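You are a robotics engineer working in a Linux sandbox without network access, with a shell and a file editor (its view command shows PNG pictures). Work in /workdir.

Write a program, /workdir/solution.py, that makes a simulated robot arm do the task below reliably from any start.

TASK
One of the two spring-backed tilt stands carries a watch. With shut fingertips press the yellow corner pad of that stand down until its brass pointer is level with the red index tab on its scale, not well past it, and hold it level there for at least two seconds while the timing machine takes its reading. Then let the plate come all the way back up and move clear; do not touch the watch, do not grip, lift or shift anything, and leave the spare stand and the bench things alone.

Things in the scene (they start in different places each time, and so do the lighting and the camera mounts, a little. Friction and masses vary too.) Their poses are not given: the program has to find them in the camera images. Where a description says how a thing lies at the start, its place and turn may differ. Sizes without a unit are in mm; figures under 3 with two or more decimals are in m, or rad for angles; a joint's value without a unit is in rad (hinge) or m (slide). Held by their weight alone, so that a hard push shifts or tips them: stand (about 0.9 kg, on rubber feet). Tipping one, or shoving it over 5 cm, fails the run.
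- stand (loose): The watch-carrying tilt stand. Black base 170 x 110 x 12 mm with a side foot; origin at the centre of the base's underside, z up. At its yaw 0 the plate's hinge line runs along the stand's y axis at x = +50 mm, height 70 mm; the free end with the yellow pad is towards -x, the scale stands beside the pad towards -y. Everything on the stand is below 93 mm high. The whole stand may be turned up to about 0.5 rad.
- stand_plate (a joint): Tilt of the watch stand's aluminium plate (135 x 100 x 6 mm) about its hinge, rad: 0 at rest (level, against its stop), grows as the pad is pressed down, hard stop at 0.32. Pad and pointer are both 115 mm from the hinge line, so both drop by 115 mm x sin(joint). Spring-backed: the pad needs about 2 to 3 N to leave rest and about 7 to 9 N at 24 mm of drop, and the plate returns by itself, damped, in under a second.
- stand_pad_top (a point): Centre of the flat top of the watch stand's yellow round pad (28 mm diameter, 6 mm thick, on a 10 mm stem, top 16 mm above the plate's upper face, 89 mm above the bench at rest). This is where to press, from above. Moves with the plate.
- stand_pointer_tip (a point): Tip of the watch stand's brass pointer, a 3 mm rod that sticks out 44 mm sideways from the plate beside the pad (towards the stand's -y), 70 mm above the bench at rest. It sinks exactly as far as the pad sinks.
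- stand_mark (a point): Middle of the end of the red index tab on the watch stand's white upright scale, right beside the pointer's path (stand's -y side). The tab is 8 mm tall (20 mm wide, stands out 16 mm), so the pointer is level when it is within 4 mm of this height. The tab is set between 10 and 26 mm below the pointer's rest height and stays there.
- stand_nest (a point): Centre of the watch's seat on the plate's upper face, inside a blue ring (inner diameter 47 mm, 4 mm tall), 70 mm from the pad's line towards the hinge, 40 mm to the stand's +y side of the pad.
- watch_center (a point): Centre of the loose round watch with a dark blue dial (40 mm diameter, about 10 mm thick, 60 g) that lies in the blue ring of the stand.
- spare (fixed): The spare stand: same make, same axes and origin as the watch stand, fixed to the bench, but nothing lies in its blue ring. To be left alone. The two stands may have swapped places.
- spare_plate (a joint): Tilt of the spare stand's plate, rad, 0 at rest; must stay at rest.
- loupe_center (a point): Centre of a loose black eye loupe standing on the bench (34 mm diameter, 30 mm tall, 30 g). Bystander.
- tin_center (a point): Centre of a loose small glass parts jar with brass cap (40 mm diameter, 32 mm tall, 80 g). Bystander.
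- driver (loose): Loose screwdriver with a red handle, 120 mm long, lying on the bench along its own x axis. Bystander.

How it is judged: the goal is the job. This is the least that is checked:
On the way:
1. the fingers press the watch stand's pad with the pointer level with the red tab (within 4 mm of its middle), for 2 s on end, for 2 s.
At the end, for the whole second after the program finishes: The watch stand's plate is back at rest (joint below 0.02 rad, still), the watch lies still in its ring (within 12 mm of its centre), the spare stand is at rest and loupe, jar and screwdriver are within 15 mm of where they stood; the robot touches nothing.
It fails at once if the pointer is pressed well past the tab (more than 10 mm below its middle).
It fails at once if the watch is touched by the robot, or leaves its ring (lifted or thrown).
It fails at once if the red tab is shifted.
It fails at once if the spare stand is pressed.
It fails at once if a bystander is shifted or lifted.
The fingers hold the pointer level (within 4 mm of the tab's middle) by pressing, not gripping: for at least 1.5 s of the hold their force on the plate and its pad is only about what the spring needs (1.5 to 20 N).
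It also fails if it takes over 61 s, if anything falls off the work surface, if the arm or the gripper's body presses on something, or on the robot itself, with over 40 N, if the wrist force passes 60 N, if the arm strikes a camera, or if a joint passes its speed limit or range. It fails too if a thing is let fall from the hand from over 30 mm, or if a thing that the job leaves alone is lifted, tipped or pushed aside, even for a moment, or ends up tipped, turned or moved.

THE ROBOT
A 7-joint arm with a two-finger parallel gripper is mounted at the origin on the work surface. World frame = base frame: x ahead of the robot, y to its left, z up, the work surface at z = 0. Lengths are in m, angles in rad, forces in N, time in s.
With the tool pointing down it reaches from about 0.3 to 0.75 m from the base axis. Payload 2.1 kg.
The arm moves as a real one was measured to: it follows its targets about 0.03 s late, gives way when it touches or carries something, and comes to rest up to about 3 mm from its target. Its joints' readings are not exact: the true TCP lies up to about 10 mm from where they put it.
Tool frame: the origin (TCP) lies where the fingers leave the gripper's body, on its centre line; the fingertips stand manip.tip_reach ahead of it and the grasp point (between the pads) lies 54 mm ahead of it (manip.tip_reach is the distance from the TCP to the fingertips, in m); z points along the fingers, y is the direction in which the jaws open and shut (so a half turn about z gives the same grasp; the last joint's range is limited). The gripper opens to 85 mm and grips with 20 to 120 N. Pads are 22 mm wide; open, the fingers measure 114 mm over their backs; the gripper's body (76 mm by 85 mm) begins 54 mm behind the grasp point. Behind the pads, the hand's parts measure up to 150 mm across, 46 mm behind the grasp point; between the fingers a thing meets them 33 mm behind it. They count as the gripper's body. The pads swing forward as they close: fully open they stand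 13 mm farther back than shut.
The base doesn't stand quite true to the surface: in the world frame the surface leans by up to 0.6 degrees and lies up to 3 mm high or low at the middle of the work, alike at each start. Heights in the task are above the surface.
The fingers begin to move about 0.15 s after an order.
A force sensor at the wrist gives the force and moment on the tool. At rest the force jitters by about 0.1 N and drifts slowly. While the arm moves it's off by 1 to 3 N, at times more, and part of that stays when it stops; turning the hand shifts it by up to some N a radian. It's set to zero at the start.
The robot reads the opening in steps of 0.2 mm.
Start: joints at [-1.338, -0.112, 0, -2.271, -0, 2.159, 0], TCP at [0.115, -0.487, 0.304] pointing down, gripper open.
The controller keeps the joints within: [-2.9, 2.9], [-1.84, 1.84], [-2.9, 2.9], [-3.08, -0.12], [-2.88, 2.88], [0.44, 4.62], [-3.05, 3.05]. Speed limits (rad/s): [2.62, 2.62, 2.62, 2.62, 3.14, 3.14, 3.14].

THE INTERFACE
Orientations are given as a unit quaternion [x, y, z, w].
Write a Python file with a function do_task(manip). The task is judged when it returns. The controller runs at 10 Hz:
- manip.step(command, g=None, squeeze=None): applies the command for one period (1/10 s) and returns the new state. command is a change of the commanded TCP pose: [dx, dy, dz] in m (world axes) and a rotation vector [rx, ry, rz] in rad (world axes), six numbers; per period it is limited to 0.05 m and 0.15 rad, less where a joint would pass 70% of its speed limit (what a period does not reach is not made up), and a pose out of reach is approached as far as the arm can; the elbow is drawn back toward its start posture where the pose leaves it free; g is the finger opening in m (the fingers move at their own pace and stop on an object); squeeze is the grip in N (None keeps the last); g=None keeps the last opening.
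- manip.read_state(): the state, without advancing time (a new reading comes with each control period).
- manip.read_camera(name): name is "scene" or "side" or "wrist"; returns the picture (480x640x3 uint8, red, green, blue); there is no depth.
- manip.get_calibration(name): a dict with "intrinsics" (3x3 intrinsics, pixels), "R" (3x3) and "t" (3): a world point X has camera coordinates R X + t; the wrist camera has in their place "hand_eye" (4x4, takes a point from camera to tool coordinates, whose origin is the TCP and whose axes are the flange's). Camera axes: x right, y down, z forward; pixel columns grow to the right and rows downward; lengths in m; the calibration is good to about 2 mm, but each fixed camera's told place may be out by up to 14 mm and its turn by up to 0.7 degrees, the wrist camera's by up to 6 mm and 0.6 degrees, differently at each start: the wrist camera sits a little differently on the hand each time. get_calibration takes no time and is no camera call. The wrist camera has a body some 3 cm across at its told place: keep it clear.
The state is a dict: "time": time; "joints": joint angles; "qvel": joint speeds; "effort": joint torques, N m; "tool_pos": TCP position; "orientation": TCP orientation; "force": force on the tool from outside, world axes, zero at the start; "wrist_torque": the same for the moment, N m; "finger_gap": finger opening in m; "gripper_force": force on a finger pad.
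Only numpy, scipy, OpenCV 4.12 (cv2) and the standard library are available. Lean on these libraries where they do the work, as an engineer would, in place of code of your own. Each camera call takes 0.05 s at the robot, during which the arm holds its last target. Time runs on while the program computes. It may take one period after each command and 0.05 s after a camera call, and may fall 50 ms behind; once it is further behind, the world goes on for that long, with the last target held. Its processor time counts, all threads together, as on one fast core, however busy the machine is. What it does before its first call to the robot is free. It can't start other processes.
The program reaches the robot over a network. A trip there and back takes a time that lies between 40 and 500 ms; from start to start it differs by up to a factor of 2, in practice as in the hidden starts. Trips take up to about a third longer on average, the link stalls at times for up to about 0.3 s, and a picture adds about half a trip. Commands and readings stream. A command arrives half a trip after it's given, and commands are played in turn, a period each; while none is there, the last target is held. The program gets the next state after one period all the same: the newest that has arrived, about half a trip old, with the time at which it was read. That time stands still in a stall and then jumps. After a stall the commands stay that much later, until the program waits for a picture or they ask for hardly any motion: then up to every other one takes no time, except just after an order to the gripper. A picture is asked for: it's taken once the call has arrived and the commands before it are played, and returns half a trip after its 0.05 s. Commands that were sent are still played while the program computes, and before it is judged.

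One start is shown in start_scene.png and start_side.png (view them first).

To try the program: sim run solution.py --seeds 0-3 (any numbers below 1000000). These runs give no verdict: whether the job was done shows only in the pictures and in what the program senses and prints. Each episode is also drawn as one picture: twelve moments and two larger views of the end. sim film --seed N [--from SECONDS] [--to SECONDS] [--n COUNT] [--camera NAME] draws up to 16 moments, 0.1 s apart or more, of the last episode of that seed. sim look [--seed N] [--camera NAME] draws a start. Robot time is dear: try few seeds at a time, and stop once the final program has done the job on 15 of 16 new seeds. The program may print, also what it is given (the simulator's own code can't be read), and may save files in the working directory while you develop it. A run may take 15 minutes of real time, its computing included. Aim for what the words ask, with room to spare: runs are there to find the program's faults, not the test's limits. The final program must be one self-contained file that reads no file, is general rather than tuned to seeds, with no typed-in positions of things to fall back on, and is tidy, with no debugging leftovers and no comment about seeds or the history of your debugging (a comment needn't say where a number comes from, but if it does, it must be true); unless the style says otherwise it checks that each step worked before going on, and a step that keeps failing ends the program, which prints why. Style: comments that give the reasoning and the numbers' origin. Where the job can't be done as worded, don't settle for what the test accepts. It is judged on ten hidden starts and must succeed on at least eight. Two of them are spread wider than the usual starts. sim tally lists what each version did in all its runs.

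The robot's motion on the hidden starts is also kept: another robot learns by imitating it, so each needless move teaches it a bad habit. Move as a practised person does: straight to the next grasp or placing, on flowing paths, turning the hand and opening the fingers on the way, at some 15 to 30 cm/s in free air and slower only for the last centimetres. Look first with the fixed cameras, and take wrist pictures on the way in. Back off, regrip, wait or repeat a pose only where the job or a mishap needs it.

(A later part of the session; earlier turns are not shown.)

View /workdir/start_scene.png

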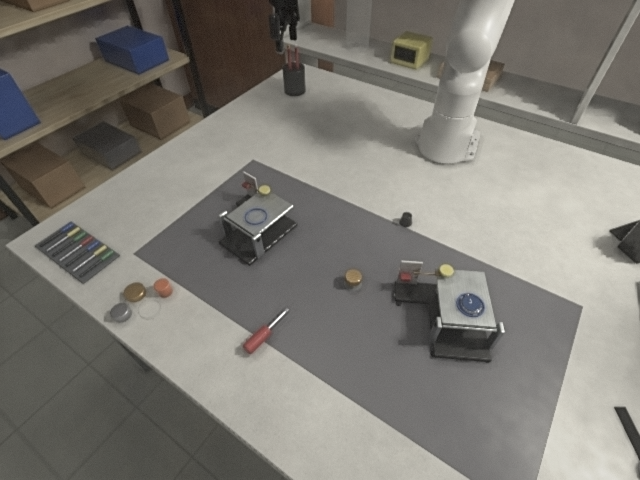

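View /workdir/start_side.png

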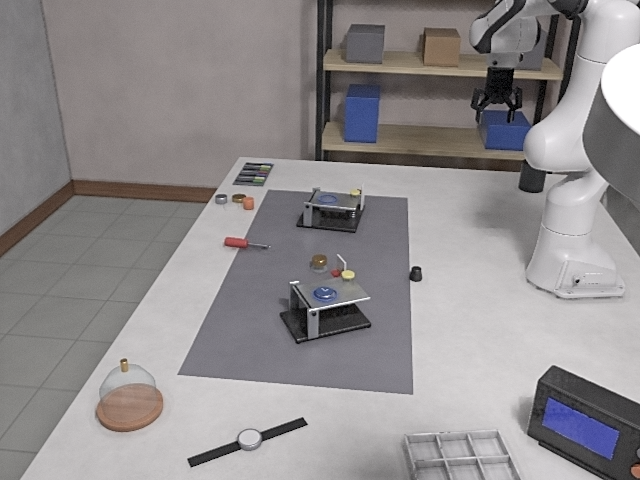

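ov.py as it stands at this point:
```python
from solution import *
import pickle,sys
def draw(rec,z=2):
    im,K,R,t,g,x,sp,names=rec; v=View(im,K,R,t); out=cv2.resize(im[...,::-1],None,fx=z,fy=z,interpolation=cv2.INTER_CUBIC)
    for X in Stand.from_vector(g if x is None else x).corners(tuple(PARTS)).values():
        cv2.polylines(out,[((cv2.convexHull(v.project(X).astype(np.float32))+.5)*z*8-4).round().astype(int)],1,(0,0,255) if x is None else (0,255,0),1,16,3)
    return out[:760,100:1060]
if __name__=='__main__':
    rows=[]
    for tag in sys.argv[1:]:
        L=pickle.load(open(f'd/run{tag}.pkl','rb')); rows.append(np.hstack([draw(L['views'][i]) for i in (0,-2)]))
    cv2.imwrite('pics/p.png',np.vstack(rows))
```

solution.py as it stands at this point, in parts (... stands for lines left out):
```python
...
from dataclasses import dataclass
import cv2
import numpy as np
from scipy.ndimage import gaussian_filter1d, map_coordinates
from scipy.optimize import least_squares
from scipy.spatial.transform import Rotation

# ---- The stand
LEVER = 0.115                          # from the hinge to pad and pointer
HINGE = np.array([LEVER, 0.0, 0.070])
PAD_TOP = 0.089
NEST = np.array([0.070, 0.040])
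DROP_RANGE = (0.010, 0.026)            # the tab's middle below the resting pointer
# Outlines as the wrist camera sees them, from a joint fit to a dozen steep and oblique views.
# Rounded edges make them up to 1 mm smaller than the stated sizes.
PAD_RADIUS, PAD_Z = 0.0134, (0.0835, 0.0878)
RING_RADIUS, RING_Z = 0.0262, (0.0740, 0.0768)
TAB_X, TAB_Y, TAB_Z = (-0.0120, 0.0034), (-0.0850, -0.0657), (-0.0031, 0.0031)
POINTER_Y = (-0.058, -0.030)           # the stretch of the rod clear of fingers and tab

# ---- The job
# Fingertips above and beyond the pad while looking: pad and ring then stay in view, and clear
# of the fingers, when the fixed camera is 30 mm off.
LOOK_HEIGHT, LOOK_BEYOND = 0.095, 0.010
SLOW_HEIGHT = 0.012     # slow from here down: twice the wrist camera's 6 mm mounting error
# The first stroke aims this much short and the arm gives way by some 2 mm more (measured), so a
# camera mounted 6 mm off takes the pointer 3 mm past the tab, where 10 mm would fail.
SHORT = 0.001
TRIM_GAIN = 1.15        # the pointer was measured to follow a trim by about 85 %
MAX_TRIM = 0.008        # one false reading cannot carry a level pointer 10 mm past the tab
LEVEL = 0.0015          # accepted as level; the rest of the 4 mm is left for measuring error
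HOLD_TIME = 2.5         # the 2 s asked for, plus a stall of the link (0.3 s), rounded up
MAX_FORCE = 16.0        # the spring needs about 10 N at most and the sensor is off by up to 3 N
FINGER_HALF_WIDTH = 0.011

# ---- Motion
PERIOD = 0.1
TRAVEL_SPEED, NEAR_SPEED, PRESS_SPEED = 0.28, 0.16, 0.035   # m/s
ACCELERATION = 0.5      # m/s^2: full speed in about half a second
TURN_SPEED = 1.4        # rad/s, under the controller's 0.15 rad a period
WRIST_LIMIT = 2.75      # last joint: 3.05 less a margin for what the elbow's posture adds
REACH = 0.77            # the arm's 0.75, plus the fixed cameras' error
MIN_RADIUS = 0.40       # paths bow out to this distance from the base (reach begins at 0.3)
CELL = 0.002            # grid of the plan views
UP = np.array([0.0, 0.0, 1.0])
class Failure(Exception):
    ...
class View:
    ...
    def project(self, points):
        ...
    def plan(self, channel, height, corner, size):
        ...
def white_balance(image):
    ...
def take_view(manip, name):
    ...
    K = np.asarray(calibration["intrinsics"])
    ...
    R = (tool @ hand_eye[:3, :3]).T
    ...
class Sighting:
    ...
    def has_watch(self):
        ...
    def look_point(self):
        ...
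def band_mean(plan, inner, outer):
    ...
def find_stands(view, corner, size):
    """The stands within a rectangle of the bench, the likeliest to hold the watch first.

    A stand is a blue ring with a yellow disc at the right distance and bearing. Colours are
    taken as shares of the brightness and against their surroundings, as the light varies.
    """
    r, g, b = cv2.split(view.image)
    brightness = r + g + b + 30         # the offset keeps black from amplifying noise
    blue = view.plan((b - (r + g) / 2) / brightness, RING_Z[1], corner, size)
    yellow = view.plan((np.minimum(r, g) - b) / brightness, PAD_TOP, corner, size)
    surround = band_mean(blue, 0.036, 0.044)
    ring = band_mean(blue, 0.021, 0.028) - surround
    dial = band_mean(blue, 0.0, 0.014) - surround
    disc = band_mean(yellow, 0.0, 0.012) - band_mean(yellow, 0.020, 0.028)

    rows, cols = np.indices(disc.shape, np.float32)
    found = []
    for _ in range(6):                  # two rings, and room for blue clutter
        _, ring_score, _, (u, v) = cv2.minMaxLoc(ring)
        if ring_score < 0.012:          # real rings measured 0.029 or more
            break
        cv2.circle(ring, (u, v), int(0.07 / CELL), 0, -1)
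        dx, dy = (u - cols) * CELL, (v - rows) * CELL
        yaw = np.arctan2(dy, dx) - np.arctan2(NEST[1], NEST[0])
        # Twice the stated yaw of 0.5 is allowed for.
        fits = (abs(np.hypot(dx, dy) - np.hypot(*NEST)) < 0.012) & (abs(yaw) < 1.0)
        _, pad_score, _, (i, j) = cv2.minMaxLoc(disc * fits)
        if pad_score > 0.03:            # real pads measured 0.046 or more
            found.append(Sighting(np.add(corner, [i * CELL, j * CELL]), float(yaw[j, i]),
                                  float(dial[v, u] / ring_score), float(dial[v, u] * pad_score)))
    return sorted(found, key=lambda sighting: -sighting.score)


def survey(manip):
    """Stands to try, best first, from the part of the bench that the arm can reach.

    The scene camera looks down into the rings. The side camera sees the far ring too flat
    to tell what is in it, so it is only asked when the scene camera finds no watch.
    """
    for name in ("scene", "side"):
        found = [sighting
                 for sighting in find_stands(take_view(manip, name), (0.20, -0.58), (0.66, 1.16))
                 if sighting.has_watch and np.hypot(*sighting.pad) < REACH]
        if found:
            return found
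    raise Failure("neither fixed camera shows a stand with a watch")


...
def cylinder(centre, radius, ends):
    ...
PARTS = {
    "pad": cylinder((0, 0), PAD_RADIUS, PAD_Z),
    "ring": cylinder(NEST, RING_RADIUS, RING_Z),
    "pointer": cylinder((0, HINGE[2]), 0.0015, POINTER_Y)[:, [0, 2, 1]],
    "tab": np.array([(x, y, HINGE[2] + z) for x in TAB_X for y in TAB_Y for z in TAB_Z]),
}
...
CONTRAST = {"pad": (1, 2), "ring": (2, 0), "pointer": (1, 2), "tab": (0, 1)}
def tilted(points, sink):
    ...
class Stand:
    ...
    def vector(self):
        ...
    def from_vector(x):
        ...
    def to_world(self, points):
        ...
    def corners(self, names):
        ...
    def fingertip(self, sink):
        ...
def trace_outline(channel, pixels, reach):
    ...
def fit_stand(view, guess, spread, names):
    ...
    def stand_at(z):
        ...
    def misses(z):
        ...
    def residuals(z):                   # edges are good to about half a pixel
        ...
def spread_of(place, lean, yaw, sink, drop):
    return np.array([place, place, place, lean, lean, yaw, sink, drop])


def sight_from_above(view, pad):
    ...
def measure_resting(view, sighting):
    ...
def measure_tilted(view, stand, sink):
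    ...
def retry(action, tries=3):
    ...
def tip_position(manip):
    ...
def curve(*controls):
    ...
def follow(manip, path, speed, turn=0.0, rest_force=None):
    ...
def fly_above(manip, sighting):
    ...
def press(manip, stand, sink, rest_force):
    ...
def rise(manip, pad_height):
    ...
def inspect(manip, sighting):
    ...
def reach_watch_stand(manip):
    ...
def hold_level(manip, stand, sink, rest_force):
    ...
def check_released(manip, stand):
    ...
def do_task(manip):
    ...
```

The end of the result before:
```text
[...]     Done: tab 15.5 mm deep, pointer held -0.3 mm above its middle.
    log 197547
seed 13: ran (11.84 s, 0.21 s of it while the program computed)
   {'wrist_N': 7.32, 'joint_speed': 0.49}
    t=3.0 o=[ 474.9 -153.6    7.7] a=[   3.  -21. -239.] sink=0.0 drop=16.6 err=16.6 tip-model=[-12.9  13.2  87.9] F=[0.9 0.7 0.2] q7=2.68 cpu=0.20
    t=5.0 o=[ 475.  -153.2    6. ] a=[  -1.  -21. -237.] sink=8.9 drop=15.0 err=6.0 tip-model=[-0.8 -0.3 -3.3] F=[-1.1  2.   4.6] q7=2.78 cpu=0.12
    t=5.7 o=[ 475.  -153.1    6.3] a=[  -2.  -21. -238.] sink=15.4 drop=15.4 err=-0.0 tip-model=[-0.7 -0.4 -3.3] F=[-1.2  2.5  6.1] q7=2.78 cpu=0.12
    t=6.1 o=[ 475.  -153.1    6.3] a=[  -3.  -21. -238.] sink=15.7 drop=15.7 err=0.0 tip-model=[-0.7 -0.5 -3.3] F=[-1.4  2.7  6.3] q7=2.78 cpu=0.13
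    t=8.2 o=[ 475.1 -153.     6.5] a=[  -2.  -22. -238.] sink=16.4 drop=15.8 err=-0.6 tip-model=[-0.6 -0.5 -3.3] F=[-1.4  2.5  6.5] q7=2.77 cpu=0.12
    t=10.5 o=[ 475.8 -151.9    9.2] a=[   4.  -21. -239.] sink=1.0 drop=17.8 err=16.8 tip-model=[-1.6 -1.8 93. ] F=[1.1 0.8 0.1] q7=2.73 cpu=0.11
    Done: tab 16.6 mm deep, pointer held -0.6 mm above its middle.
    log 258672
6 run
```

```bash
cd /workdir; cat > sv.py <<'E'
from solution import *
import pickle,sys
cols=[]
for tag in sys.argv[1:]:
    L=pickle.load(open(f'd/run{tag}.pkl','rb')); st=Stand.from_vector(L['views'][-2][5]); o=[]
    for im,c in L['hold']:
        u,v=View(im,c['intrinsics'],c['R'],c['t']).project(st.corners(['tab'])['tab']).mean(0).astype(int)
        o.append(cv2.resize(im[v-32:v+32,u-32:u+32,::-1],None,fx=5,fy=5,interpolation=cv2.INTER_CUBIC))
    from ov import draw
    o.append(cv2.resize(draw(L['views'][-2])[400:,400:],(320,206)))
    cols.append(np.vstack(o))
cv2.imwrite('pics/p.png',np.hstack(cols))
E
python sv.py 089926 187585 040235 992055 197547 258672
```

View /workdir/pics/p.png

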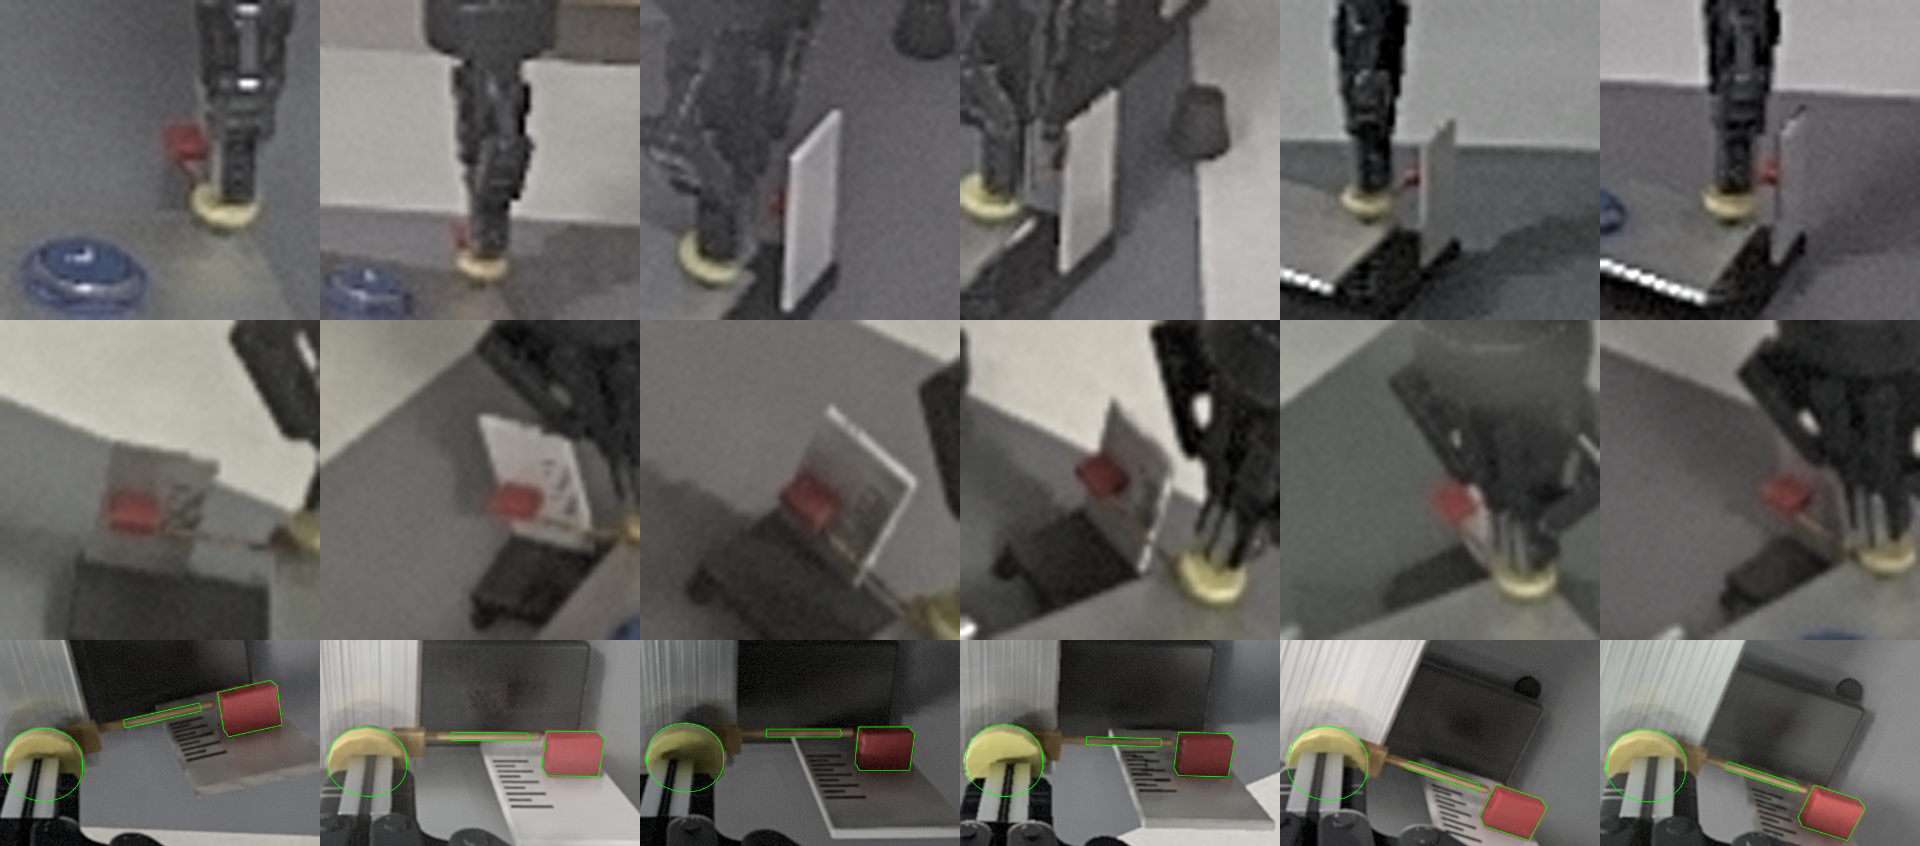

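```bash
cd /workdir; python - <<'E'
s=open('solution.py').read()
def rep(a,b):
    global s
    assert a in s,a
    s=s.replace(a,b)
rep("# Rounded edges make them up to 1 mm smaller than the stated sizes.","# Their edges lie up to about 1 mm inside those of the stated sizes.")
rep("LEVER = 0.115                          # from","LEVER = 0.115                          # from")
rep('''"""Stands to try, best first, from''','''"""Stands that seem to carry a watch, best first, in''')
rep('''    return np.array([place, place, place, lean''','''    """Standard deviations in the order of Stand.vector()."""
    return np.array([place, place, place, lean''')
rep("SLOW_HEIGHT = 0.012 ","SLOW_HEIGHT = 0.012 ")
rep("FINGER_HALF_WIDTH = 0.011","FINGER_HALF_WIDTH = 0.011   # the finger pads are 22 mm wide")
rep("""        # Twice the stated yaw of 0.5 is allowed for.
""","""        # Twice the stated yaw of 0.5 is allowed for, and 12 mm of error in the distance.
""")
open('solution.py','w').write(s)
E
awk 'length>100' solution.py; cat solution.py; sim run solution.py --seeds 100-107
```

```text
    """Stands that seem to carry a watch, best first, in the part of the bench that the arm can reach.
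"""Press the watch stand's pad until its pointer is level with the red tab, hold, let go.

1. A fixed camera finds the stands and tells which ring holds the watch.
2. The hand flies above that pad, shutting its fingers and turning its camera to the hinge
   side: from the other sides the scale or the fingers hide the tab.
3. A model of the stand fitted to one wrist picture gives the pad's place and the tab's depth.
4. The fingers press to just short of that depth. From there pointer and tab are compared
   within one picture, so the errors of the joints and of the camera's mount drop out.
5. After the hold the hand rises, and a last picture checks that the plate came back.

Stand frame used here: the task's axes, with the origin on the bench below the resting pad.
Lengths are in m and angles in rad; sizes are the task's unless a comment says otherwise.
"""
from dataclasses import dataclass

import cv2
import numpy as np
from scipy.ndimage import gaussian_filter1d, map_coordinates
from scipy.optimize import least_squares
from scipy.spatial.transform import Rotation

# ---- The stand
LEVER = 0.115                          # from the hinge to pad and pointer
HINGE = np.array([LEVER, 0.0, 0.070])
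PAD_TOP = 0.089
NEST = np.array([0.070, 0.040])
DROP_RANGE = (0.010, 0.026)            # the tab's middle below the resting pointer
# Outlines as the wrist camera sees them, from a joint fit to a dozen steep and oblique views.
# Their edges lie up to about 1 mm inside those of the stated sizes.
PAD_RADIUS, PAD_Z = 0.0134, (0.0835, 0.0878)
RING_RADIUS, RING_Z = 0.0262, (0.0740, 0.0768)
TAB_X, TAB_Y, TAB_Z = (-0.0120, 0.0034), (-0.0850, -0.0657), (-0.0031, 0.0031)
POINTER_Y = (-0.058, -0.030)           # the stretch of the rod clear of fingers and tab

# ---- The job
# Fingertips above and beyond the pad while looking: pad and ring then stay in view, and clear
# of the fingers, when the fixed camera is 30 mm off.
LOOK_HEIGHT, LOOK_BEYOND = 0.095, 0.010
SLOW_HEIGHT = 0.012     # slow from here down: twice the wrist camera's 6 mm mounting error
# The first stroke aims this much short and the arm gives way by some 2 mm more (measured), so a
# camera mounted 6 mm off takes the pointer 3 mm past the tab, where 10 mm would fail.
SHORT = 0.001
TRIM_GAIN = 1.15        # the pointer was measured to follow a trim by about 85 %
MAX_TRIM = 0.008        # one false reading cannot carry a level pointer 10 mm past the tab
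LEVEL = 0.0015          # accepted as level; the rest of the 4 mm is left for measuring error
HOLD_TIME = 2.5         # the 2 s asked for, plus a stall of the link (0.3 s), rounded up
MAX_FORCE = 16.0        # the spring needs about 10 N at most and the sensor is off by up to 3 N
FINGER_HALF_WIDTH = 0.011   # the finger pads are 22 mm wide

# ---- Motion
PERIOD = 0.1
TRAVEL_SPEED, NEAR_SPEED, PRESS_SPEED = 0.28, 0.16, 0.035   # m/s
ACCELERATION = 0.5      # m/s^2: full speed in about half a second
TURN_SPEED = 1.4        # rad/s, under the controller's 0.15 rad a period
WRIST_LIMIT = 2.75      # last joint: 3.05 less a margin for what the elbow's posture adds
REACH = 0.77            # the arm's 0.75, plus the fixed cameras' error
MIN_RADIUS = 0.40       # paths bow out to this distance from the base (reach begins at 0.3)

CELL = 0.002            # grid of the plan views
UP = np.array([0.0, 0.0, 1.0])


class Failure(Exception):
    """A step did not work; the text says why."""


# ---------------------------------------------------------------- pictures

@dataclass
class View:
    """A picture with its camera: a world point X is seen at K (R X + t)."""
    image: np.ndarray
    K: np.ndarray
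    R: np.ndarray
    t: np.ndarray

    def project(self, points):
        pixels = (points @ self.R.T + self.t) @ self.K.T
        return pixels[:, :2] / pixels[:, 2:]

    def plan(self, channel, height, corner, size):
        """The channel redrawn from above, true to scale for things at this height."""
        origin = self.R @ [*corner, height] + self.t
        homography = self.K @ np.c_[self.R[:, :2] * CELL, origin]
        return cv2.warpPerspective(channel, homography, tuple(int(s / CELL) for s in size),
                                   flags=cv2.INTER_LINEAR | cv2.WARP_INVERSE_MAP)


def white_balance(image):
    """Remove the light's tint, or bright grey edges would pass for coloured ones.

    Bench, mat and plate are grey and fill most of every picture.
    """
    sample = image[::8, ::8].reshape(-1, 3) + 1.0
    sample = sample[sample[:, 1] >= np.median(sample[:, 1])]
    return (image * np.median(sample[:, 1:2] / sample, axis=0)).astype(np.float32)


def take_view(manip, name):
    """Take a picture. The arm is at rest by then, so the newest state gives its pose."""
    image = white_balance(manip.read_camera(name))
    calibration = manip.get_calibration(name)
    K = np.asarray(calibration["intrinsics"])
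    if name != "wrist":
        return View(image, K, np.asarray(calibration["R"]), np.asarray(calibration["t"]))
    state = manip.read_state()
    hand_eye = np.asarray(calibration["hand_eye"])
    tool = Rotation.from_quat(state["orientation"]).as_matrix()
    R = (tool @ hand_eye[:3, :3]).T
    return View(image, K, R, -R @ (state["tool_pos"] + tool @ hand_eye[:3, 3]))


# ---------------------------------------------------------------- finding the stands

@dataclass
class Sighting:
    """A stand, roughly."""
    pad: np.ndarray         # x, y
    yaw: float
    fill: float             # how blue the ring's inside is, as a share of its rim
    score: float            # how strongly it looks like a dial with a pad beside it

    @property
    def has_watch(self):
        # Seen from above, empty rings measured below 0.35 and rings with the dial above 1.1.
        return self.fill > 0.7

    @property
    def look_point(self):
        beyond = -LOOK_BEYOND * np.array([np.cos(self.yaw), np.sin(self.yaw)])
        return np.r_[self.pad + beyond, PAD_TOP + LOOK_HEIGHT]


def band_mean(plan, inner, outer):
    """Around every cell, the mean over a circular band."""
    n = int(outer / CELL) + 1
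    radius = np.hypot(*np.mgrid[-n:n + 1, -n:n + 1]) * CELL
    kernel = ((radius >= inner) & (radius <= outer)).astype(np.float32)
    return cv2.filter2D(plan, -1, kernel / kernel.sum())


def find_stands(view, corner, size):
    """The stands within a rectangle of the bench, the likeliest to hold the watch first.

    A stand is a blue ring with a yellow disc at the right distance and bearing. Colours are
    taken as shares of the brightness and against their surroundings, as the light varies.
    """
    r, g, b = cv2.split(view.image)
    brightness = r + g + b + 30         # the offset keeps black from amplifying noise
    blue = view.plan((b - (r + g) / 2) / brightness, RING_Z[1], corner, size)
    yellow = view.plan((np.minimum(r, g) - b) / brightness, PAD_TOP, corner, size)
    surround = band_mean(blue, 0.036, 0.044)
    ring = band_mean(blue, 0.021, 0.028) - surround
    dial = band_mean(blue, 0.0, 0.014) - surround
    disc = band_mean(yellow, 0.0, 0.012) - band_mean(yellow, 0.020, 0.028)

    rows, cols = np.indices(disc.shape, np.float32)
    found = []
    for _ in range(6):                  # two rings, and room for blue clutter
        _, ring_score, _, (u, v) = cv2.minMaxLoc(ring)
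        if ring_score < 0.012:          # real rings measured 0.029 or more
            break
        cv2.circle(ring, (u, v), int(0.07 / CELL), 0, -1)
        dx, dy = (u - cols) * CELL, (v - rows) * CELL
        yaw = np.arctan2(dy, dx) - np.arctan2(NEST[1], NEST[0])
        # Twice the stated yaw of 0.5 is allowed for, and 12 mm of error in the distance.
        fits = (abs(np.hypot(dx, dy) - np.hypot(*NEST)) < 0.012) & (abs(yaw) < 1.0)
        _, pad_score, _, (i, j) = cv2.minMaxLoc(disc * fits)
        if pad_score > 0.03:            # real pads measured 0.046 or more
            found.append(Sighting(np.add(corner, [i * CELL, j * CELL]), float(yaw[j, i]),
                                  float(dial[v, u] / ring_score), float(dial[v, u] * pad_score)))
    return sorted(found, key=lambda sighting: -sighting.score)


def survey(manip):
    """Stands that seem to carry a watch, best first, in the part of the bench that the arm can reach.

    The scene camera looks down into the rings. The side camera sees the far ring too flat
    to tell what is in it, so it is only asked when the scene camera finds no watch.
    """
    for name in ("scene", "side"):
        found = [sighting
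                 for sighting in find_stands(take_view(manip, name), (0.20, -0.58), (0.66, 1.16))
                 if sighting.has_watch and np.hypot(*sighting.pad) < REACH]
        if found:
            return found
    raise Failure("neither fixed camera shows a stand with a watch")


# ---------------------------------------------------------------- measuring the stand

def cylinder(centre, radius, ends):
    """Corners of an upright cylinder."""
    angle = np.linspace(0, 2 * np.pi, 32, endpoint=False)
    circle = np.add(centre, radius * np.c_[np.cos(angle), np.sin(angle)])
    return np.vstack([np.c_[circle, np.full(len(circle), end)] for end in ends])


# Corners of the coloured parts with the plate at rest and the tab at the pointer's height.
PARTS = {
    "pad": cylinder((0, 0), PAD_RADIUS, PAD_Z),
    "ring": cylinder(NEST, RING_RADIUS, RING_Z),
    "pointer": cylinder((0, HINGE[2]), 0.0015, POINTER_Y)[:, [0, 2, 1]],
    "tab": np.array([(x, y, HINGE[2] + z) for x in TAB_X for y in TAB_Y for z in TAB_Z]),
}
# Each part stands out from grey in the difference of two colour channels (0 is red).
CONTRAST = {"pad": (1, 2), "ring": (2, 0), "pointer": (1, 2), "tab": (0, 1)}


def tilted(points, sink):
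    """Where points of the plate go when the pointer sinks this far."""
    return Rotation.from_euler("y", -np.arcsin(sink / LEVER)).apply(points - HINGE) + HINGE


@dataclass
class Stand:
    """A stand's pose, and how far its pointer (sink) and tab (drop) lie below rest height."""
    origin: np.ndarray
    angles: np.ndarray      # roll, pitch, yaw
    sink: float
    drop: float

    def vector(self):
        return np.r_[self.origin, self.angles, self.sink, self.drop]

    @staticmethod
    def from_vector(x):
        return Stand(x[:3], x[3:6], x[6], x[7])

    def to_world(self, points):
        return Rotation.from_euler("xyz", self.angles).apply(points) + self.origin

    def corners(self, names):
        """World corners of the named parts. All but the tab move with the plate."""
        return {name: self.to_world(PARTS[name] - self.drop * UP if name == "tab"
                                    else tilted(PARTS[name], self.sink)) for name in names}

    def fingertip(self, sink):
        """Where level fingertips must be for this sink: their hinge-side edge is what bears."""
        edge = np.array([FINGER_HALF_WIDTH, 0.0, 0.0])
        return self.to_world(tilted(PAD_TOP * UP + edge, sink) - edge)


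def trace_outline(channel, pixels, reach):
    """Search across a convex part's predicted outline for where its colour ends.

    Returns, for each edge point found, its weights on the corners, the outward normal and
    the pixel; and the number of points that were looked for.
    """
    first = cv2.convexHull(pixels.astype(np.float32), returnPoints=False).ravel()
    weights, normals = [], []
    for i, j in zip(first, np.roll(first, -1)):
        side = pixels[j] - pixels[i]
        length = np.hypot(*side)
        count = int(length / 4 + 0.6)   # a point per 4 px, none on the pointer's cut ends
        for share in (np.arange(count) + 0.5) / max(count, 1):
            weights.append(np.bincount([i, j], [1 - share, share], len(pixels)))
            normals.append([side[1] / length, -side[0] / length])
    weights, normals = np.array(weights), np.array(normals)
    offsets = np.arange(-reach, reach + 0.1, 0.2)
    probes = (weights @ pixels)[:, None] + offsets[:, None] * normals[:, None]
    profile = map_coordinates(channel, [probes[..., 1], probes[..., 0]], order=1, mode="nearest")
    fall = -gaussian_filter1d(profile, 5, order=1, mode="nearest") / 0.2    # levels per pixel
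    # Take the outermost marked edge, not the strongest: inside the ring lies the dial, as blue.
    # Noise in a channel difference gives slopes of under 1 level per pixel.
    marked = fall > np.maximum(1.0, 0.4 * fall.max(axis=1, keepdims=True))
    peaks = marked[:, 1:-1] & (fall[:, 1:-1] >= fall[:, :-2]) & (fall[:, 1:-1] > fall[:, 2:])
    outermost = (peaks * np.arange(1, len(offsets) - 1)).max(axis=1)
    seen = np.flatnonzero(outermost)
    return weights[seen], normals[seen], probes[seen, outermost[seen]], len(weights)


def fit_stand(view, guess, spread, names):
    """Fit the parts' outlines to a wrist picture; spread is the guess's standard deviation.

    Raises Failure unless at least half of every outline then lies on an edge of its colour.
    """
    channels = {name: view.image[..., CONTRAST[name][0]] - view.image[..., CONTRAST[name][1]]
                for name in names}

    def stand_at(z):
        return Stand.from_vector(guess.vector() + z * spread)

    def misses(z):
        corners = stand_at(z).corners(names)
        return {name: ((weights @ view.project(corners[name]) - found) * normals).sum(axis=1)
                for name, (weights, normals, found, _) in edges.items()}

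    def residuals(z):                   # edges are good to about half a pixel
        return np.concatenate([miss / 0.5 for miss in misses(z).values()] + [z])

    z = np.zeros(len(spread))
    for reach in (16, 8, 4, 4):         # px; the first covers about 8 mm of error in the guess
        edges = {name: trace_outline(channels[name], view.project(corners), reach)
                 for name, corners in stand_at(z).corners(names).items()}
        z = least_squares(residuals, z, loss="soft_l1", max_nfev=10, ftol=1e-3).x
    for name, miss in misses(z).items():
        if np.sum(abs(miss) < 1.5) < edges[name][3] / 2:
            raise Failure(f"the wrist camera cannot make out the {name}")
    return stand_at(z)


def spread_of(place, lean, yaw, sink, drop):
    """Standard deviations in the order of Stand.vector()."""
    return np.array([place, place, place, lean, lean, yaw, sink, drop])


def sight_from_above(view, pad):
    """The stand that a wrist picture shows with its pad near this place."""
    for sighting in find_stands(view, pad - 0.16, (0.36, 0.36)):
        if np.linalg.norm(sighting.pad - pad) < 0.08:       # the stands are 170 mm long
            return sighting
    raise Failure("the wrist camera finds no stand below the hand")


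def measure_resting(view, sighting):
    """The stand's pose and the tab's depth, the plate being at rest."""
    guess = Stand(np.r_[sighting.pad, 0.0], np.r_[0.0, 0.0, sighting.yaw], 0.0, np.mean(DROP_RANGE))
    # The bench and the camera's mount each lean by up to 0.6 degrees (0.01).
    stand = fit_stand(view, guess, spread_of(0.015, 0.01, 0.1, 1e-5, 0.01), tuple(PARTS))
    if not DROP_RANGE[0] - 0.004 < stand.drop < DROP_RANGE[1] + 0.004:
        raise Failure(f"the tab seems {stand.drop * 1000:.0f} mm deep, which cannot be")
    return stand


def measure_tilted(view, stand, sink):
    """The stand again, its plate expected at this sink. The fingers may hide the pad."""
    guess = Stand(stand.origin, stand.angles, sink, stand.drop)
    # Over so short a move the joints' errors hardly change, so the pose is held tightly.
    now = fit_stand(view, guess, spread_of(0.002, 0.004, 0.004, 0.008, 0.003),
                    ("ring", "pointer", "tab"))
    if abs((now.origin[2] - now.drop) - (stand.origin[2] - stand.drop)) > 0.005:
        raise Failure("the pictures disagree about the tab's height")
    return now


def retry(action, tries=3):
    """Repeat a measurement that fails, as it may on a shaken or noisy picture."""
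    for _ in range(tries - 1):
        try:
            return action()
        except Failure:
            pass
    return action()


# ---------------------------------------------------------------- moving

def tip_position(manip):
    state = manip.read_state()
    return state["tool_pos"] + Rotation.from_quat(state["orientation"]).apply(manip.tip_reach * UP)


def curve(*controls):
    """A dense Bezier curve (de Casteljau's construction)."""
    share = np.linspace(0, 1, 200)[:, None]
    while len(controls) > 1:
        controls = [a * (1 - share) + b * share for a, b in zip(controls, controls[1:])]
    return controls[0]


def follow(manip, path, speed, turn=0.0, rest_force=None):
    """Run along a dense path from rest to rest, turning evenly about the vertical.

    speed is a limit for each point or for all. With rest_force given, the move is given up
    when the force departs from it by more than the spring can account for.
    """
    distance = np.r_[0.0, np.cumsum(np.linalg.norm(np.diff(path, axis=0), axis=1))]
    limit = np.minimum(np.ones(len(path)) * speed, TURN_SPEED * distance[-1] / max(abs(turn), 1e-6))
    limit[[0, -1]] = 0.0
    # The fastest speeds from which every limit, ahead or behind, is within the acceleration.
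    gaps = abs(distance[:, None] - distance)
    speeds = np.sqrt((limit ** 2 + 2 * ACCELERATION * gaps).min(axis=1))
    times = np.r_[0.0, np.cumsum(2 * np.diff(distance) / (speeds[1:] + speeds[:-1]))]
    ticks = np.linspace(0, times[-1], int(np.ceil(times[-1] / PERIOD)) + 1)
    poses = np.c_[path, np.zeros((len(path), 2)), turn * distance / distance[-1]]
    poses = np.column_stack([np.interp(ticks, times, column) for column in poses.T])
    # The closing zero lets the arm, which follows 0.03 s late, arrive before any picture.
    for command in [*np.diff(poses, axis=0), np.zeros(6)]:
        state = manip.step(command, g=0.0, squeeze=20)
        if rest_force is not None and np.linalg.norm(state["force"] - rest_force) > MAX_FORCE:
            raise Failure("the fingers meet more force than the spring can give")


def fly_above(manip, sighting):
    """Go to the looking pose, the camera as near the hinge side as the last joint allows."""
    state = manip.read_state()
    start, goal = tip_position(manip), sighting.look_point
    # The camera sits on the tool's -x side, so tool x should point along the stand's -x. With
    # the tool down, last joint = bearing from the base - tool yaw.
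    bearing = np.arctan2(goal[1], goal[0])
    wrist = (bearing - sighting.yaw) % (2 * np.pi) - np.pi
    wrist = np.clip(wrist, -WRIST_LIMIT, WRIST_LIMIT)
    turn = (bearing - wrist) - (np.arctan2(start[1], start[0]) - state["joints"][6])

    # Keep the height for the first half, and bow outward if the chord passes close to the base.
    middle = np.r_[(start[:2] + goal[:2]) / 2, max(start[2], goal[2])]
    middle[:2] *= max(1.0, 2 * MIN_RADIUS / np.hypot(*middle[:2]) - 1)
    follow(manip, curve(start, middle, goal), TRAVEL_SPEED, turn)


def press(manip, stand, sink, rest_force):
    """Swing in over the pad and carry straight on down, slowly, to this sink."""
    start, slow = tip_position(manip), stand.fingertip(0.0) + SLOW_HEIGHT * UP
    approach = curve(start, np.r_[slow[:2], (start[2] + slow[2]) / 2], slow)
    stroke = curve(slow, stand.fingertip(sink))[1:]
    speed = np.r_[np.full(len(approach), NEAR_SPEED), np.full(len(stroke), PRESS_SPEED)]
    follow(manip, np.vstack([approach, stroke]), speed, rest_force=rest_force)


def rise(manip, pad_height):
    """Go straight up, gently while the plate follows, so that it does not jolt the watch."""
    start = tip_position(manip)
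    path = curve(start, np.r_[start[:2], pad_height + LOOK_HEIGHT])
    follow(manip, path, np.where(path[:, 2] < pad_height + 0.005, 1.5 * PRESS_SPEED, NEAR_SPEED))


# ---------------------------------------------------------------- the job

def inspect(manip, sighting):
    """Measure the stand below the hand; None if, from close by, it carries no watch."""
    view = take_view(manip, "wrist")
    sighting = sight_from_above(view, sighting.pad)
    if not sighting.has_watch:
        return None
    try:
        return measure_resting(view, sighting)
    except Failure:
        # The fingers or the picture's border may cut off a part: centre the view for a retry.
        start = tip_position(manip)
        if np.linalg.norm(sighting.look_point - start) > 0.005:
            follow(manip, curve(start, sighting.look_point), NEAR_SPEED)
        raise


def reach_watch_stand(manip):
    """Bring the hand above the watch stand's pad and measure the stand from there."""
    for sighting in survey(manip):
        fly_above(manip, sighting)
        stand = retry(lambda: inspect(manip, sighting))
        if stand is not None:
            if manip.read_state()["finger_gap"] > 0.004:
                raise Failure("the fingers did not shut")
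            return stand
    raise Failure("seen from close by, no stand carries a watch")


def hold_level(manip, stand, sink, rest_force):
    """Trim the depth until the pointer is level, and watch it stay so for the whole hold."""
    level_since, trims = None, 0
    while True:
        now = retry(lambda: measure_tilted(take_view(manip, "wrist"), stand, sink))
        state = manip.read_state()
        error, sink = now.drop - now.sink, now.sink
        # Once the hold has begun a wider band applies, so that noise does not restart it.
        if abs(error) < (LEVEL if level_since is None else LEVEL + 0.001):
            level_since = state["time"] if level_since is None else level_since
            if state["time"] - level_since >= HOLD_TIME:
                return error
            manip.step(np.zeros(6))
            continue
        level_since, trims = None, trims + 1
        if trims > 6:
            raise Failure(f"the pointer stays {error * 1000:+.1f} mm from level")
        change = np.clip(error, -MAX_TRIM, MAX_TRIM)
        start = tip_position(manip)
        goal = start + TRIM_GAIN * (stand.fingertip(sink + change) - stand.fingertip(sink))
        follow(manip, curve(start, goal), PRESS_SPEED, rest_force=rest_force)
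        sink += change


def check_released(manip, stand):
    view = take_view(manip, "wrist")
    now = measure_tilted(view, stand, 0.0)
    # The pointer must stand as far above the tab as before; 0.02 rad at the hinge counts as rest.
    if stand.drop - (now.drop - now.sink) > 0.02 * LEVER:
        raise Failure("the plate has not come back up")
    if not sight_from_above(view, stand.origin[:2]).has_watch:
        raise Failure("the watch is no longer in its ring")


def do_task(manip):
    try:
        stand = reach_watch_stand(manip)
        rest_force = np.array(manip.read_state()["force"])
        sink = min(stand.drop, DROP_RANGE[1]) - SHORT
        try:
            press(manip, stand, sink, rest_force)
            error = hold_level(manip, stand, sink, rest_force)
        finally:                        # whatever happened, let the plate up and move clear
            rise(manip, stand.fingertip(0.0)[2])
        retry(lambda: check_released(manip, stand))
        print(f"Done: tab {stand.drop * 1000:.1f} mm deep, "
              f"pointer held {error * 1000:+.1f} mm above its middle.")
    except Failure as failure:
        print(f"Stopped: {failure}.")
seed 100: ran (13.22 s)
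  peaks (forces smoothed over 0.04 s; joint_speed as a share of its limit): {'wrist_N': 7.49, 'joint_speed': 0.28}
  printed:
    Done: tab 18.9 mm deep, pointer held +0.2 mm above its middle.
seed 101: ran (11.83 s, 0.05 s of it while the program computed)
  peaks (forces smoothed over 0.04 s; joint_speed as a share of its limit): {'wrist_N': 5.36, 'joint_speed': 0.47}
  printed:
    Done: tab 9.7 mm deep, pointer held -0.7 mm above its middle.
seed 102: ran (11.93 s, 0.13 s of it while the program computed)
  peaks (forces smoothed over 0.04 s; joint_speed as a share of its limit): {'wrist_N': 7.83, 'joint_speed': 0.3}
  printed:
    Done: tab 18.7 mm deep, pointer held -0.4 mm above its middle.
seed 103: ran (12.8 s, 0.05 s of it while the program computed)
  peaks (forces smoothed over 0.04 s; joint_speed as a share of its limit): {'wrist_N': 8.97, 'joint_speed': 0.42}
  printed:
    Done: tab 25.2 mm deep, pointer held -0.2 mm above its middle.
seed 104: ran (12.68 s)
  peaks (forces smoothed over 0.04 s; joint_speed as a share of its limit): {'wrist_N': 8.59, 'joint_speed': 0.27}
  printed:
    Done: tab 23.7 mm deep, pointer held -0.3 mm above its middle.
seed 105: ran (13.02 s, 0.08 s of it while the program computed)
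  peaks (forces smoothed over 0.04 s; joint_speed as a share of its limit): {'wrist_N': 6.42, 'joint_speed': 0.3}
  printed:
    Done: tab 15.7 mm deep, pointer held -0.1 mm above its middle.
seed 106: ran (11.77 s, 0.11 s of it while the program computed)
  peaks (forces smoothed over 0.04 s; joint_speed as a share of its limit): {'wrist_N': 5.78, 'joint_speed': 0.58}
  printed:
    Done: tab 14.1 mm deep, pointer held -0.3 mm above its middle.
seed 107: ran (11.63 s, 0.15 s of it while the program computed)
  peaks (forces smoothed over 0.04 s; joint_speed as a share of its limit): {'wrist_N': 5.77, 'joint_speed': 0.42}
  printed:
    Done: tab 11.9 mm deep, pointer held +0.0 mm above its middle.
seed 100 drawn, picture: /workdir/pics/film_36_100.png
seed 101 drawn, picture: /workdir/pics/film_36_101.png
seed 102 drawn, picture: /workdir/pics/film_36_102.png
seed 103 drawn, picture: /workdir/pics/film_36_103.png
seed 104 drawn, picture: /workdir/pics/film_36_104.png
seed 105 drawn, picture: /workdir/pics/film_36_105.png
seed 106 drawn, picture: /workdir/pics/film_36_106.png
seed 107 drawn, picture: /workdir/pics/film_36_107.png
8 run
```

```bash
cd /workdir; sim run solution.py --seeds 108-115 | grep -v 'printed\|drawn'; sim tally; python -c "
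import cv2,numpy as np,glob
ims=[cv2.resize(cv2.imread(glob.glob(f'pics/film_*_{s}.png')[0])[675:],(640,240),interpolation=cv2.INTER_AREA) for s in range(100,116)]+[np.zeros((240,640,3),np.uint8)]*2
cv2.imwrite('pics/p.png',np.vstack([np.hstack(ims[r*3:r*3+3]) for r in range(6)]))"
```

View /workdir/pics/p.png

View /workdir/pics/film_36_104.png

```text
seed 108: ran (11.93 s)
  peaks (forces smoothed over 0.04 s; joint_speed as a share of its limit): {'wrist_N': 5.57, 'joint_speed': 0.3}
    Done: tab 11.9 mm deep, pointer held +0.4 mm above its middle.
seed 109: ran (11.21 s, 0.05 s of it while the program computed)
  peaks (forces smoothed over 0.04 s; joint_speed as a share of its limit): {'wrist_N': 5.93, 'joint_speed': 0.61}
    Done: tab 12.6 mm deep, pointer held +0.1 mm above its middle.
seed 110: ran (11.38 s)
  peaks (forces smoothed over 0.04 s; joint_speed as a share of its limit): {'wrist_N': 7.32, 'joint_speed': 0.61}
    Done: tab 19.3 mm deep, pointer held +0.5 mm above its middle.
seed 111: ran (13.48 s, 0.12 s of it while the program computed)
  peaks (forces smoothed over 0.04 s; joint_speed as a share of its limit): {'wrist_N': 7.15, 'joint_speed': 0.29}
    Done: tab 16.3 mm deep, pointer held -0.2 mm above its middle.
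seed 112: ran (13.32 s, 0.1 s of it while the program computed)
  peaks (forces smoothed over 0.04 s; joint_speed as a share of its limit): {'wrist_N': 8.6, 'joint_speed': 0.26}
    Done: tab 22.2 mm deep, pointer held +0.2 mm above its middle.
seed 113: ran (13.24 s, 0.11 s of it while the program computed)
  peaks (forces smoothed over 0.04 s; joint_speed as a share of its limit): {'wrist_N': 6.02, 'joint_speed': 0.29}
    Done: tab 13.2 mm deep, pointer held +0.3 mm above its middle.
seed 114: ran (10.71 s)
  peaks (forces smoothed over 0.04 s; joint_speed as a share of its limit): {'wrist_N': 5.81, 'joint_speed': 0.51}
    Done: tab 14.7 mm deep, pointer held +0.5 mm above its middle.
seed 115: ran (11.43 s, 0.05 s of it while the program computed)
  peaks (forces smoothed over 0.04 s; joint_speed as a share of its limit): {'wrist_N': 6.34, 'joint_speed': 0.51}
    Done: tab 13.7 mm deep, pointer held -1.0 mm above its middle.
8 run
version 1, cap.py: 12 runs, on seeds 0-11; peak wrist force 0 N, highest fall 0 mm, largest shift of a thing to be left alone 0 mm
version 2, ex1.py: 1 runs, on seeds 0; peak wrist force 2 N, highest fall 0 mm, largest shift of a thing to be left alone 0 mm
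version 3, dev.py: 2 runs, on seeds 0-1; peak wrist force 8 N, highest fall 0 mm, largest shift of a thing to be left alone 0 mm
version 4, ex2.py: 1 runs, on seeds 1; peak wrist force 3 N, highest fall 0 mm, largest shift of a thing to be left alone 0 mm
version 5, dev.py: 6 runs, on seeds 2-7; peak wrist force 9 N, highest fall 0 mm, largest shift of a thing to be left alone 0 mm
version 6, dev.py: 6 runs, on seeds 8-13; peak wrist force 9 N, highest fall 0 mm, largest shift of a thing to be left alone 0 mm
version 7, solution.py as it stands: 16 runs, on seeds 100-115; peak wrist force 9 N, highest fall 0 mm, largest shift of a thing to be left alone 0 mm
```

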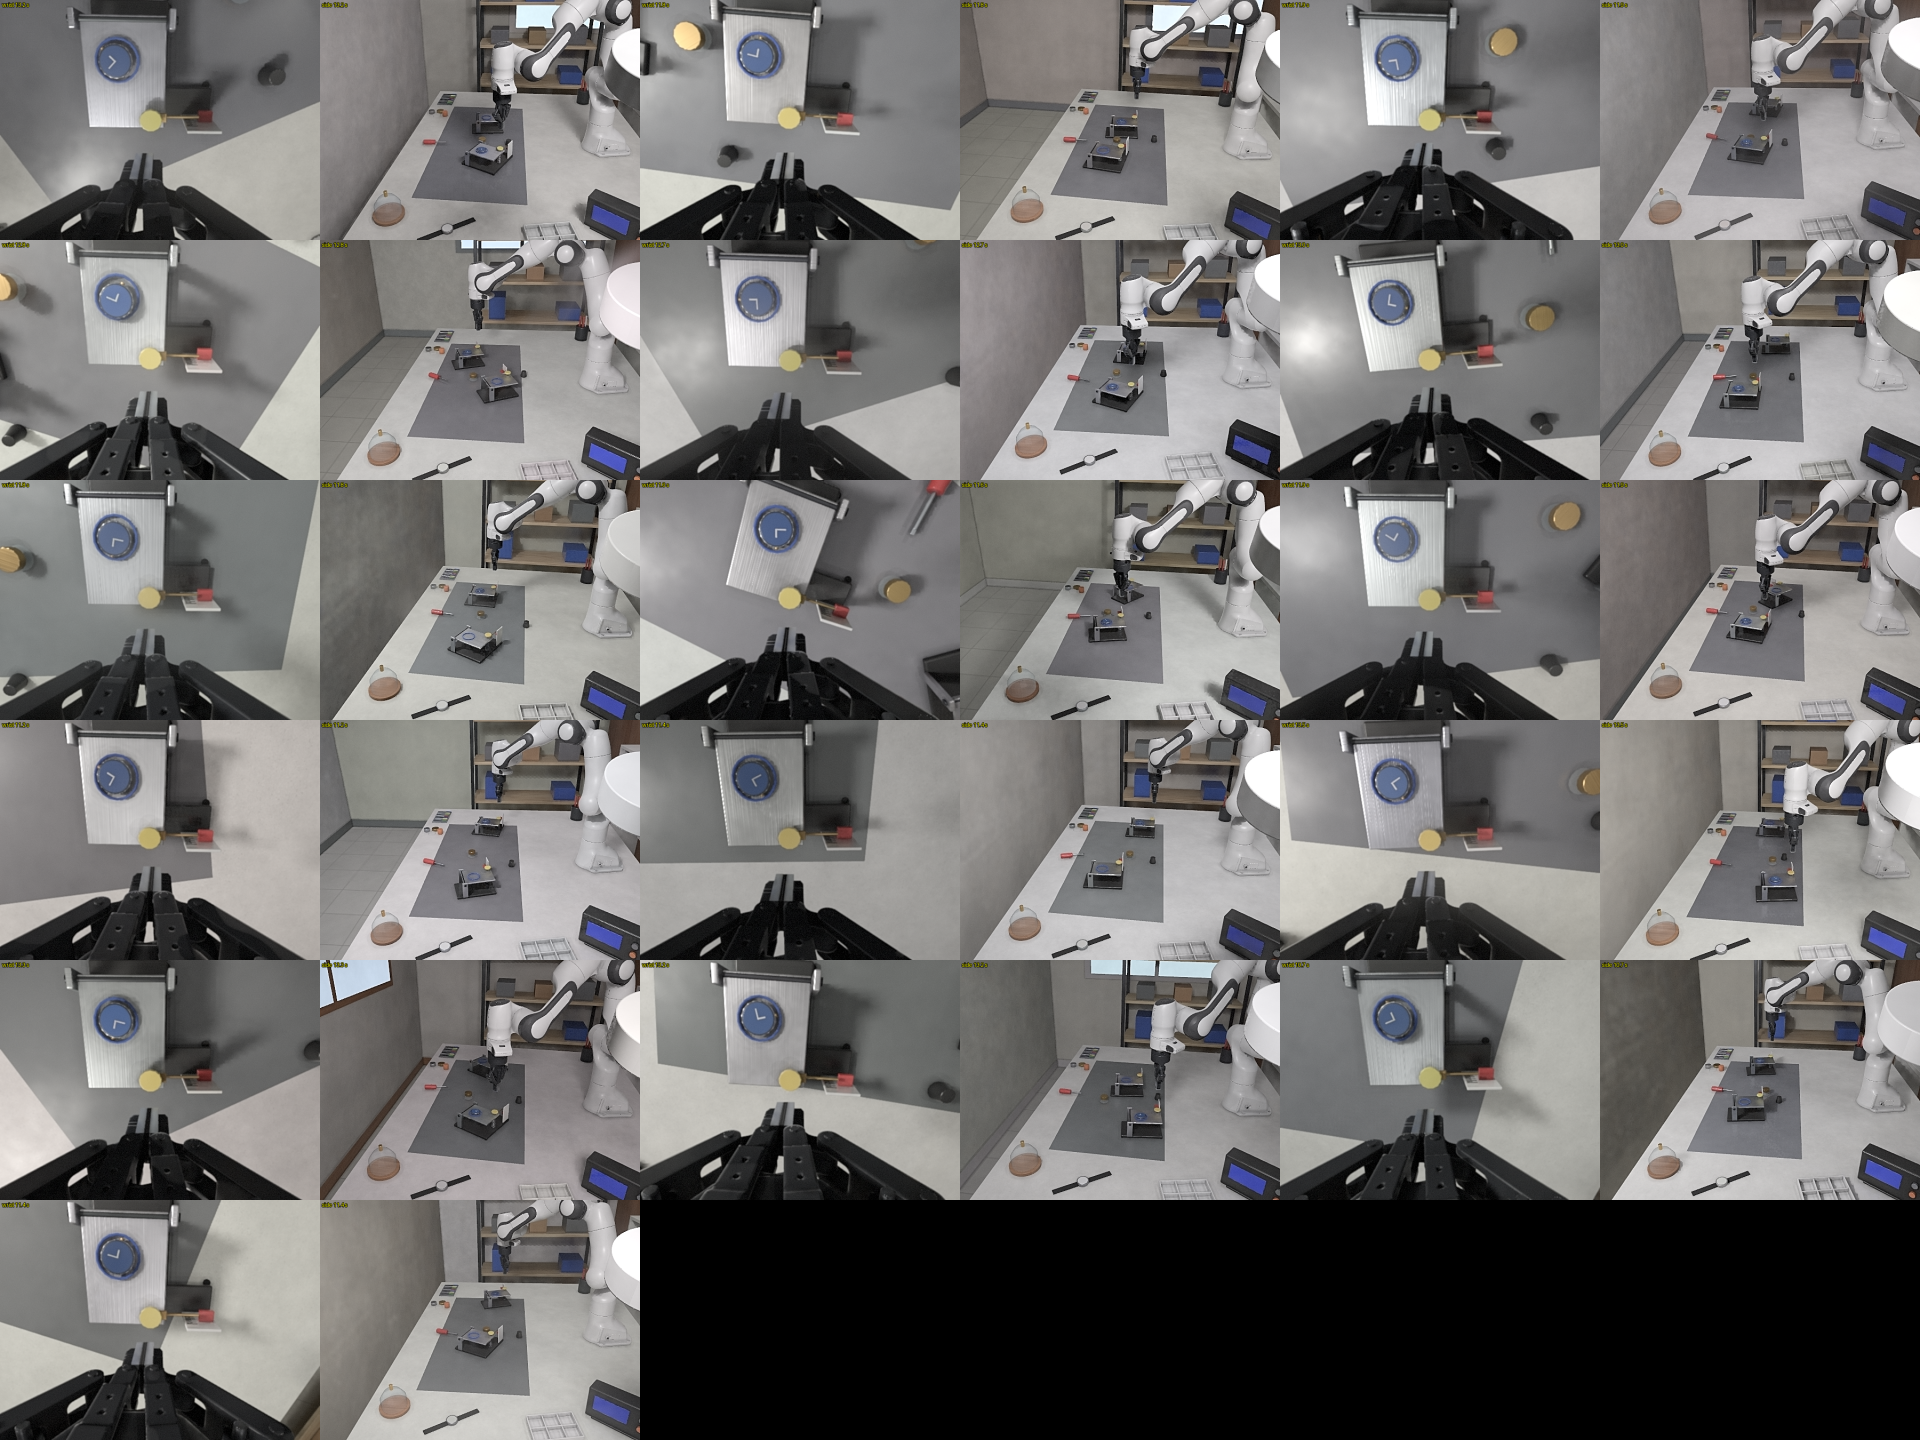

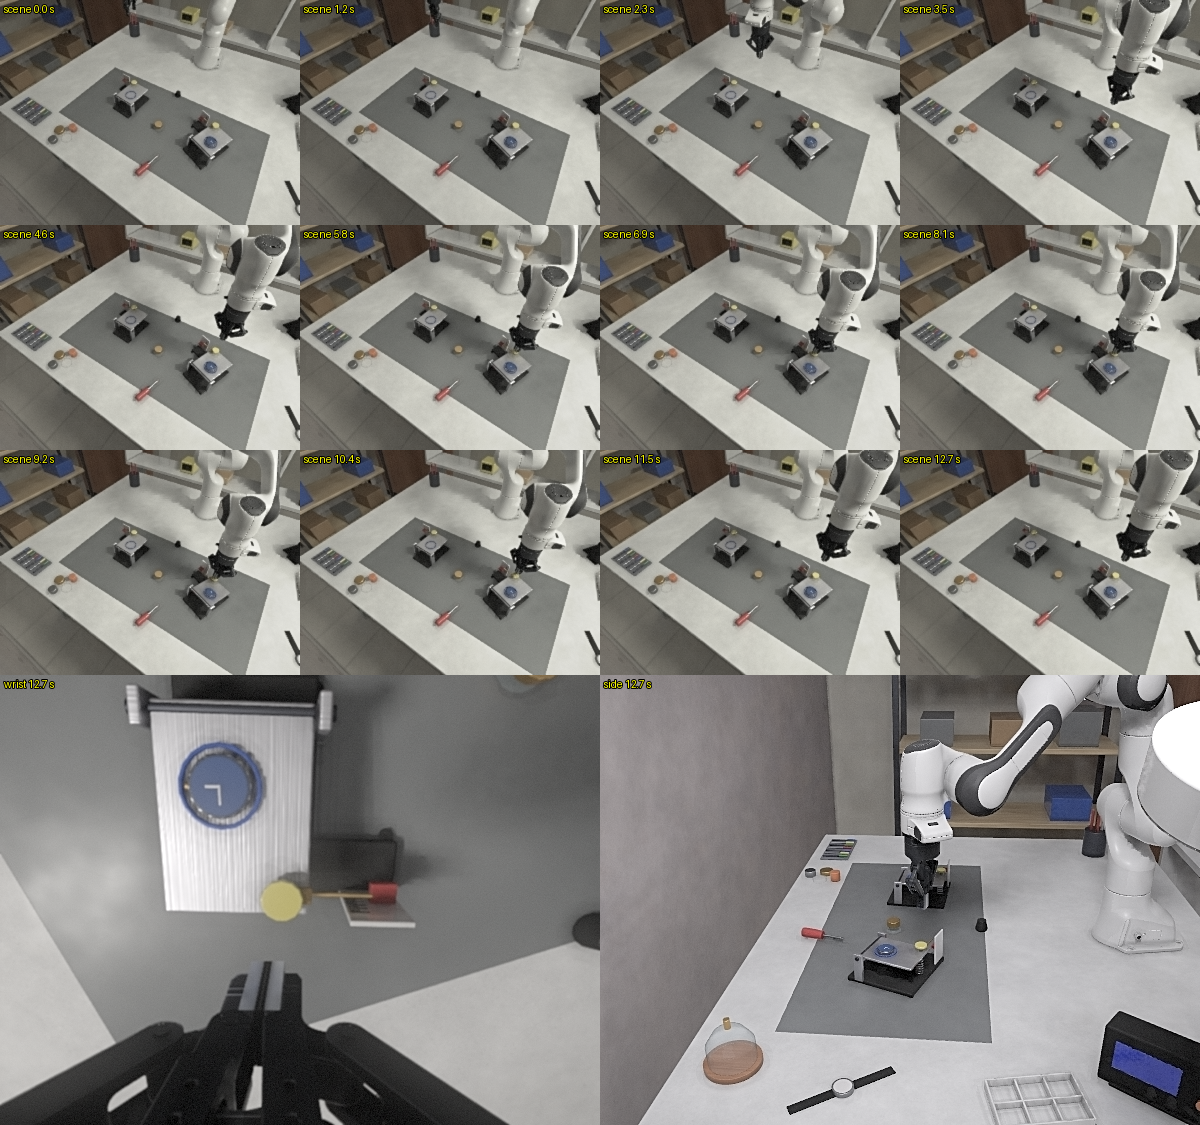

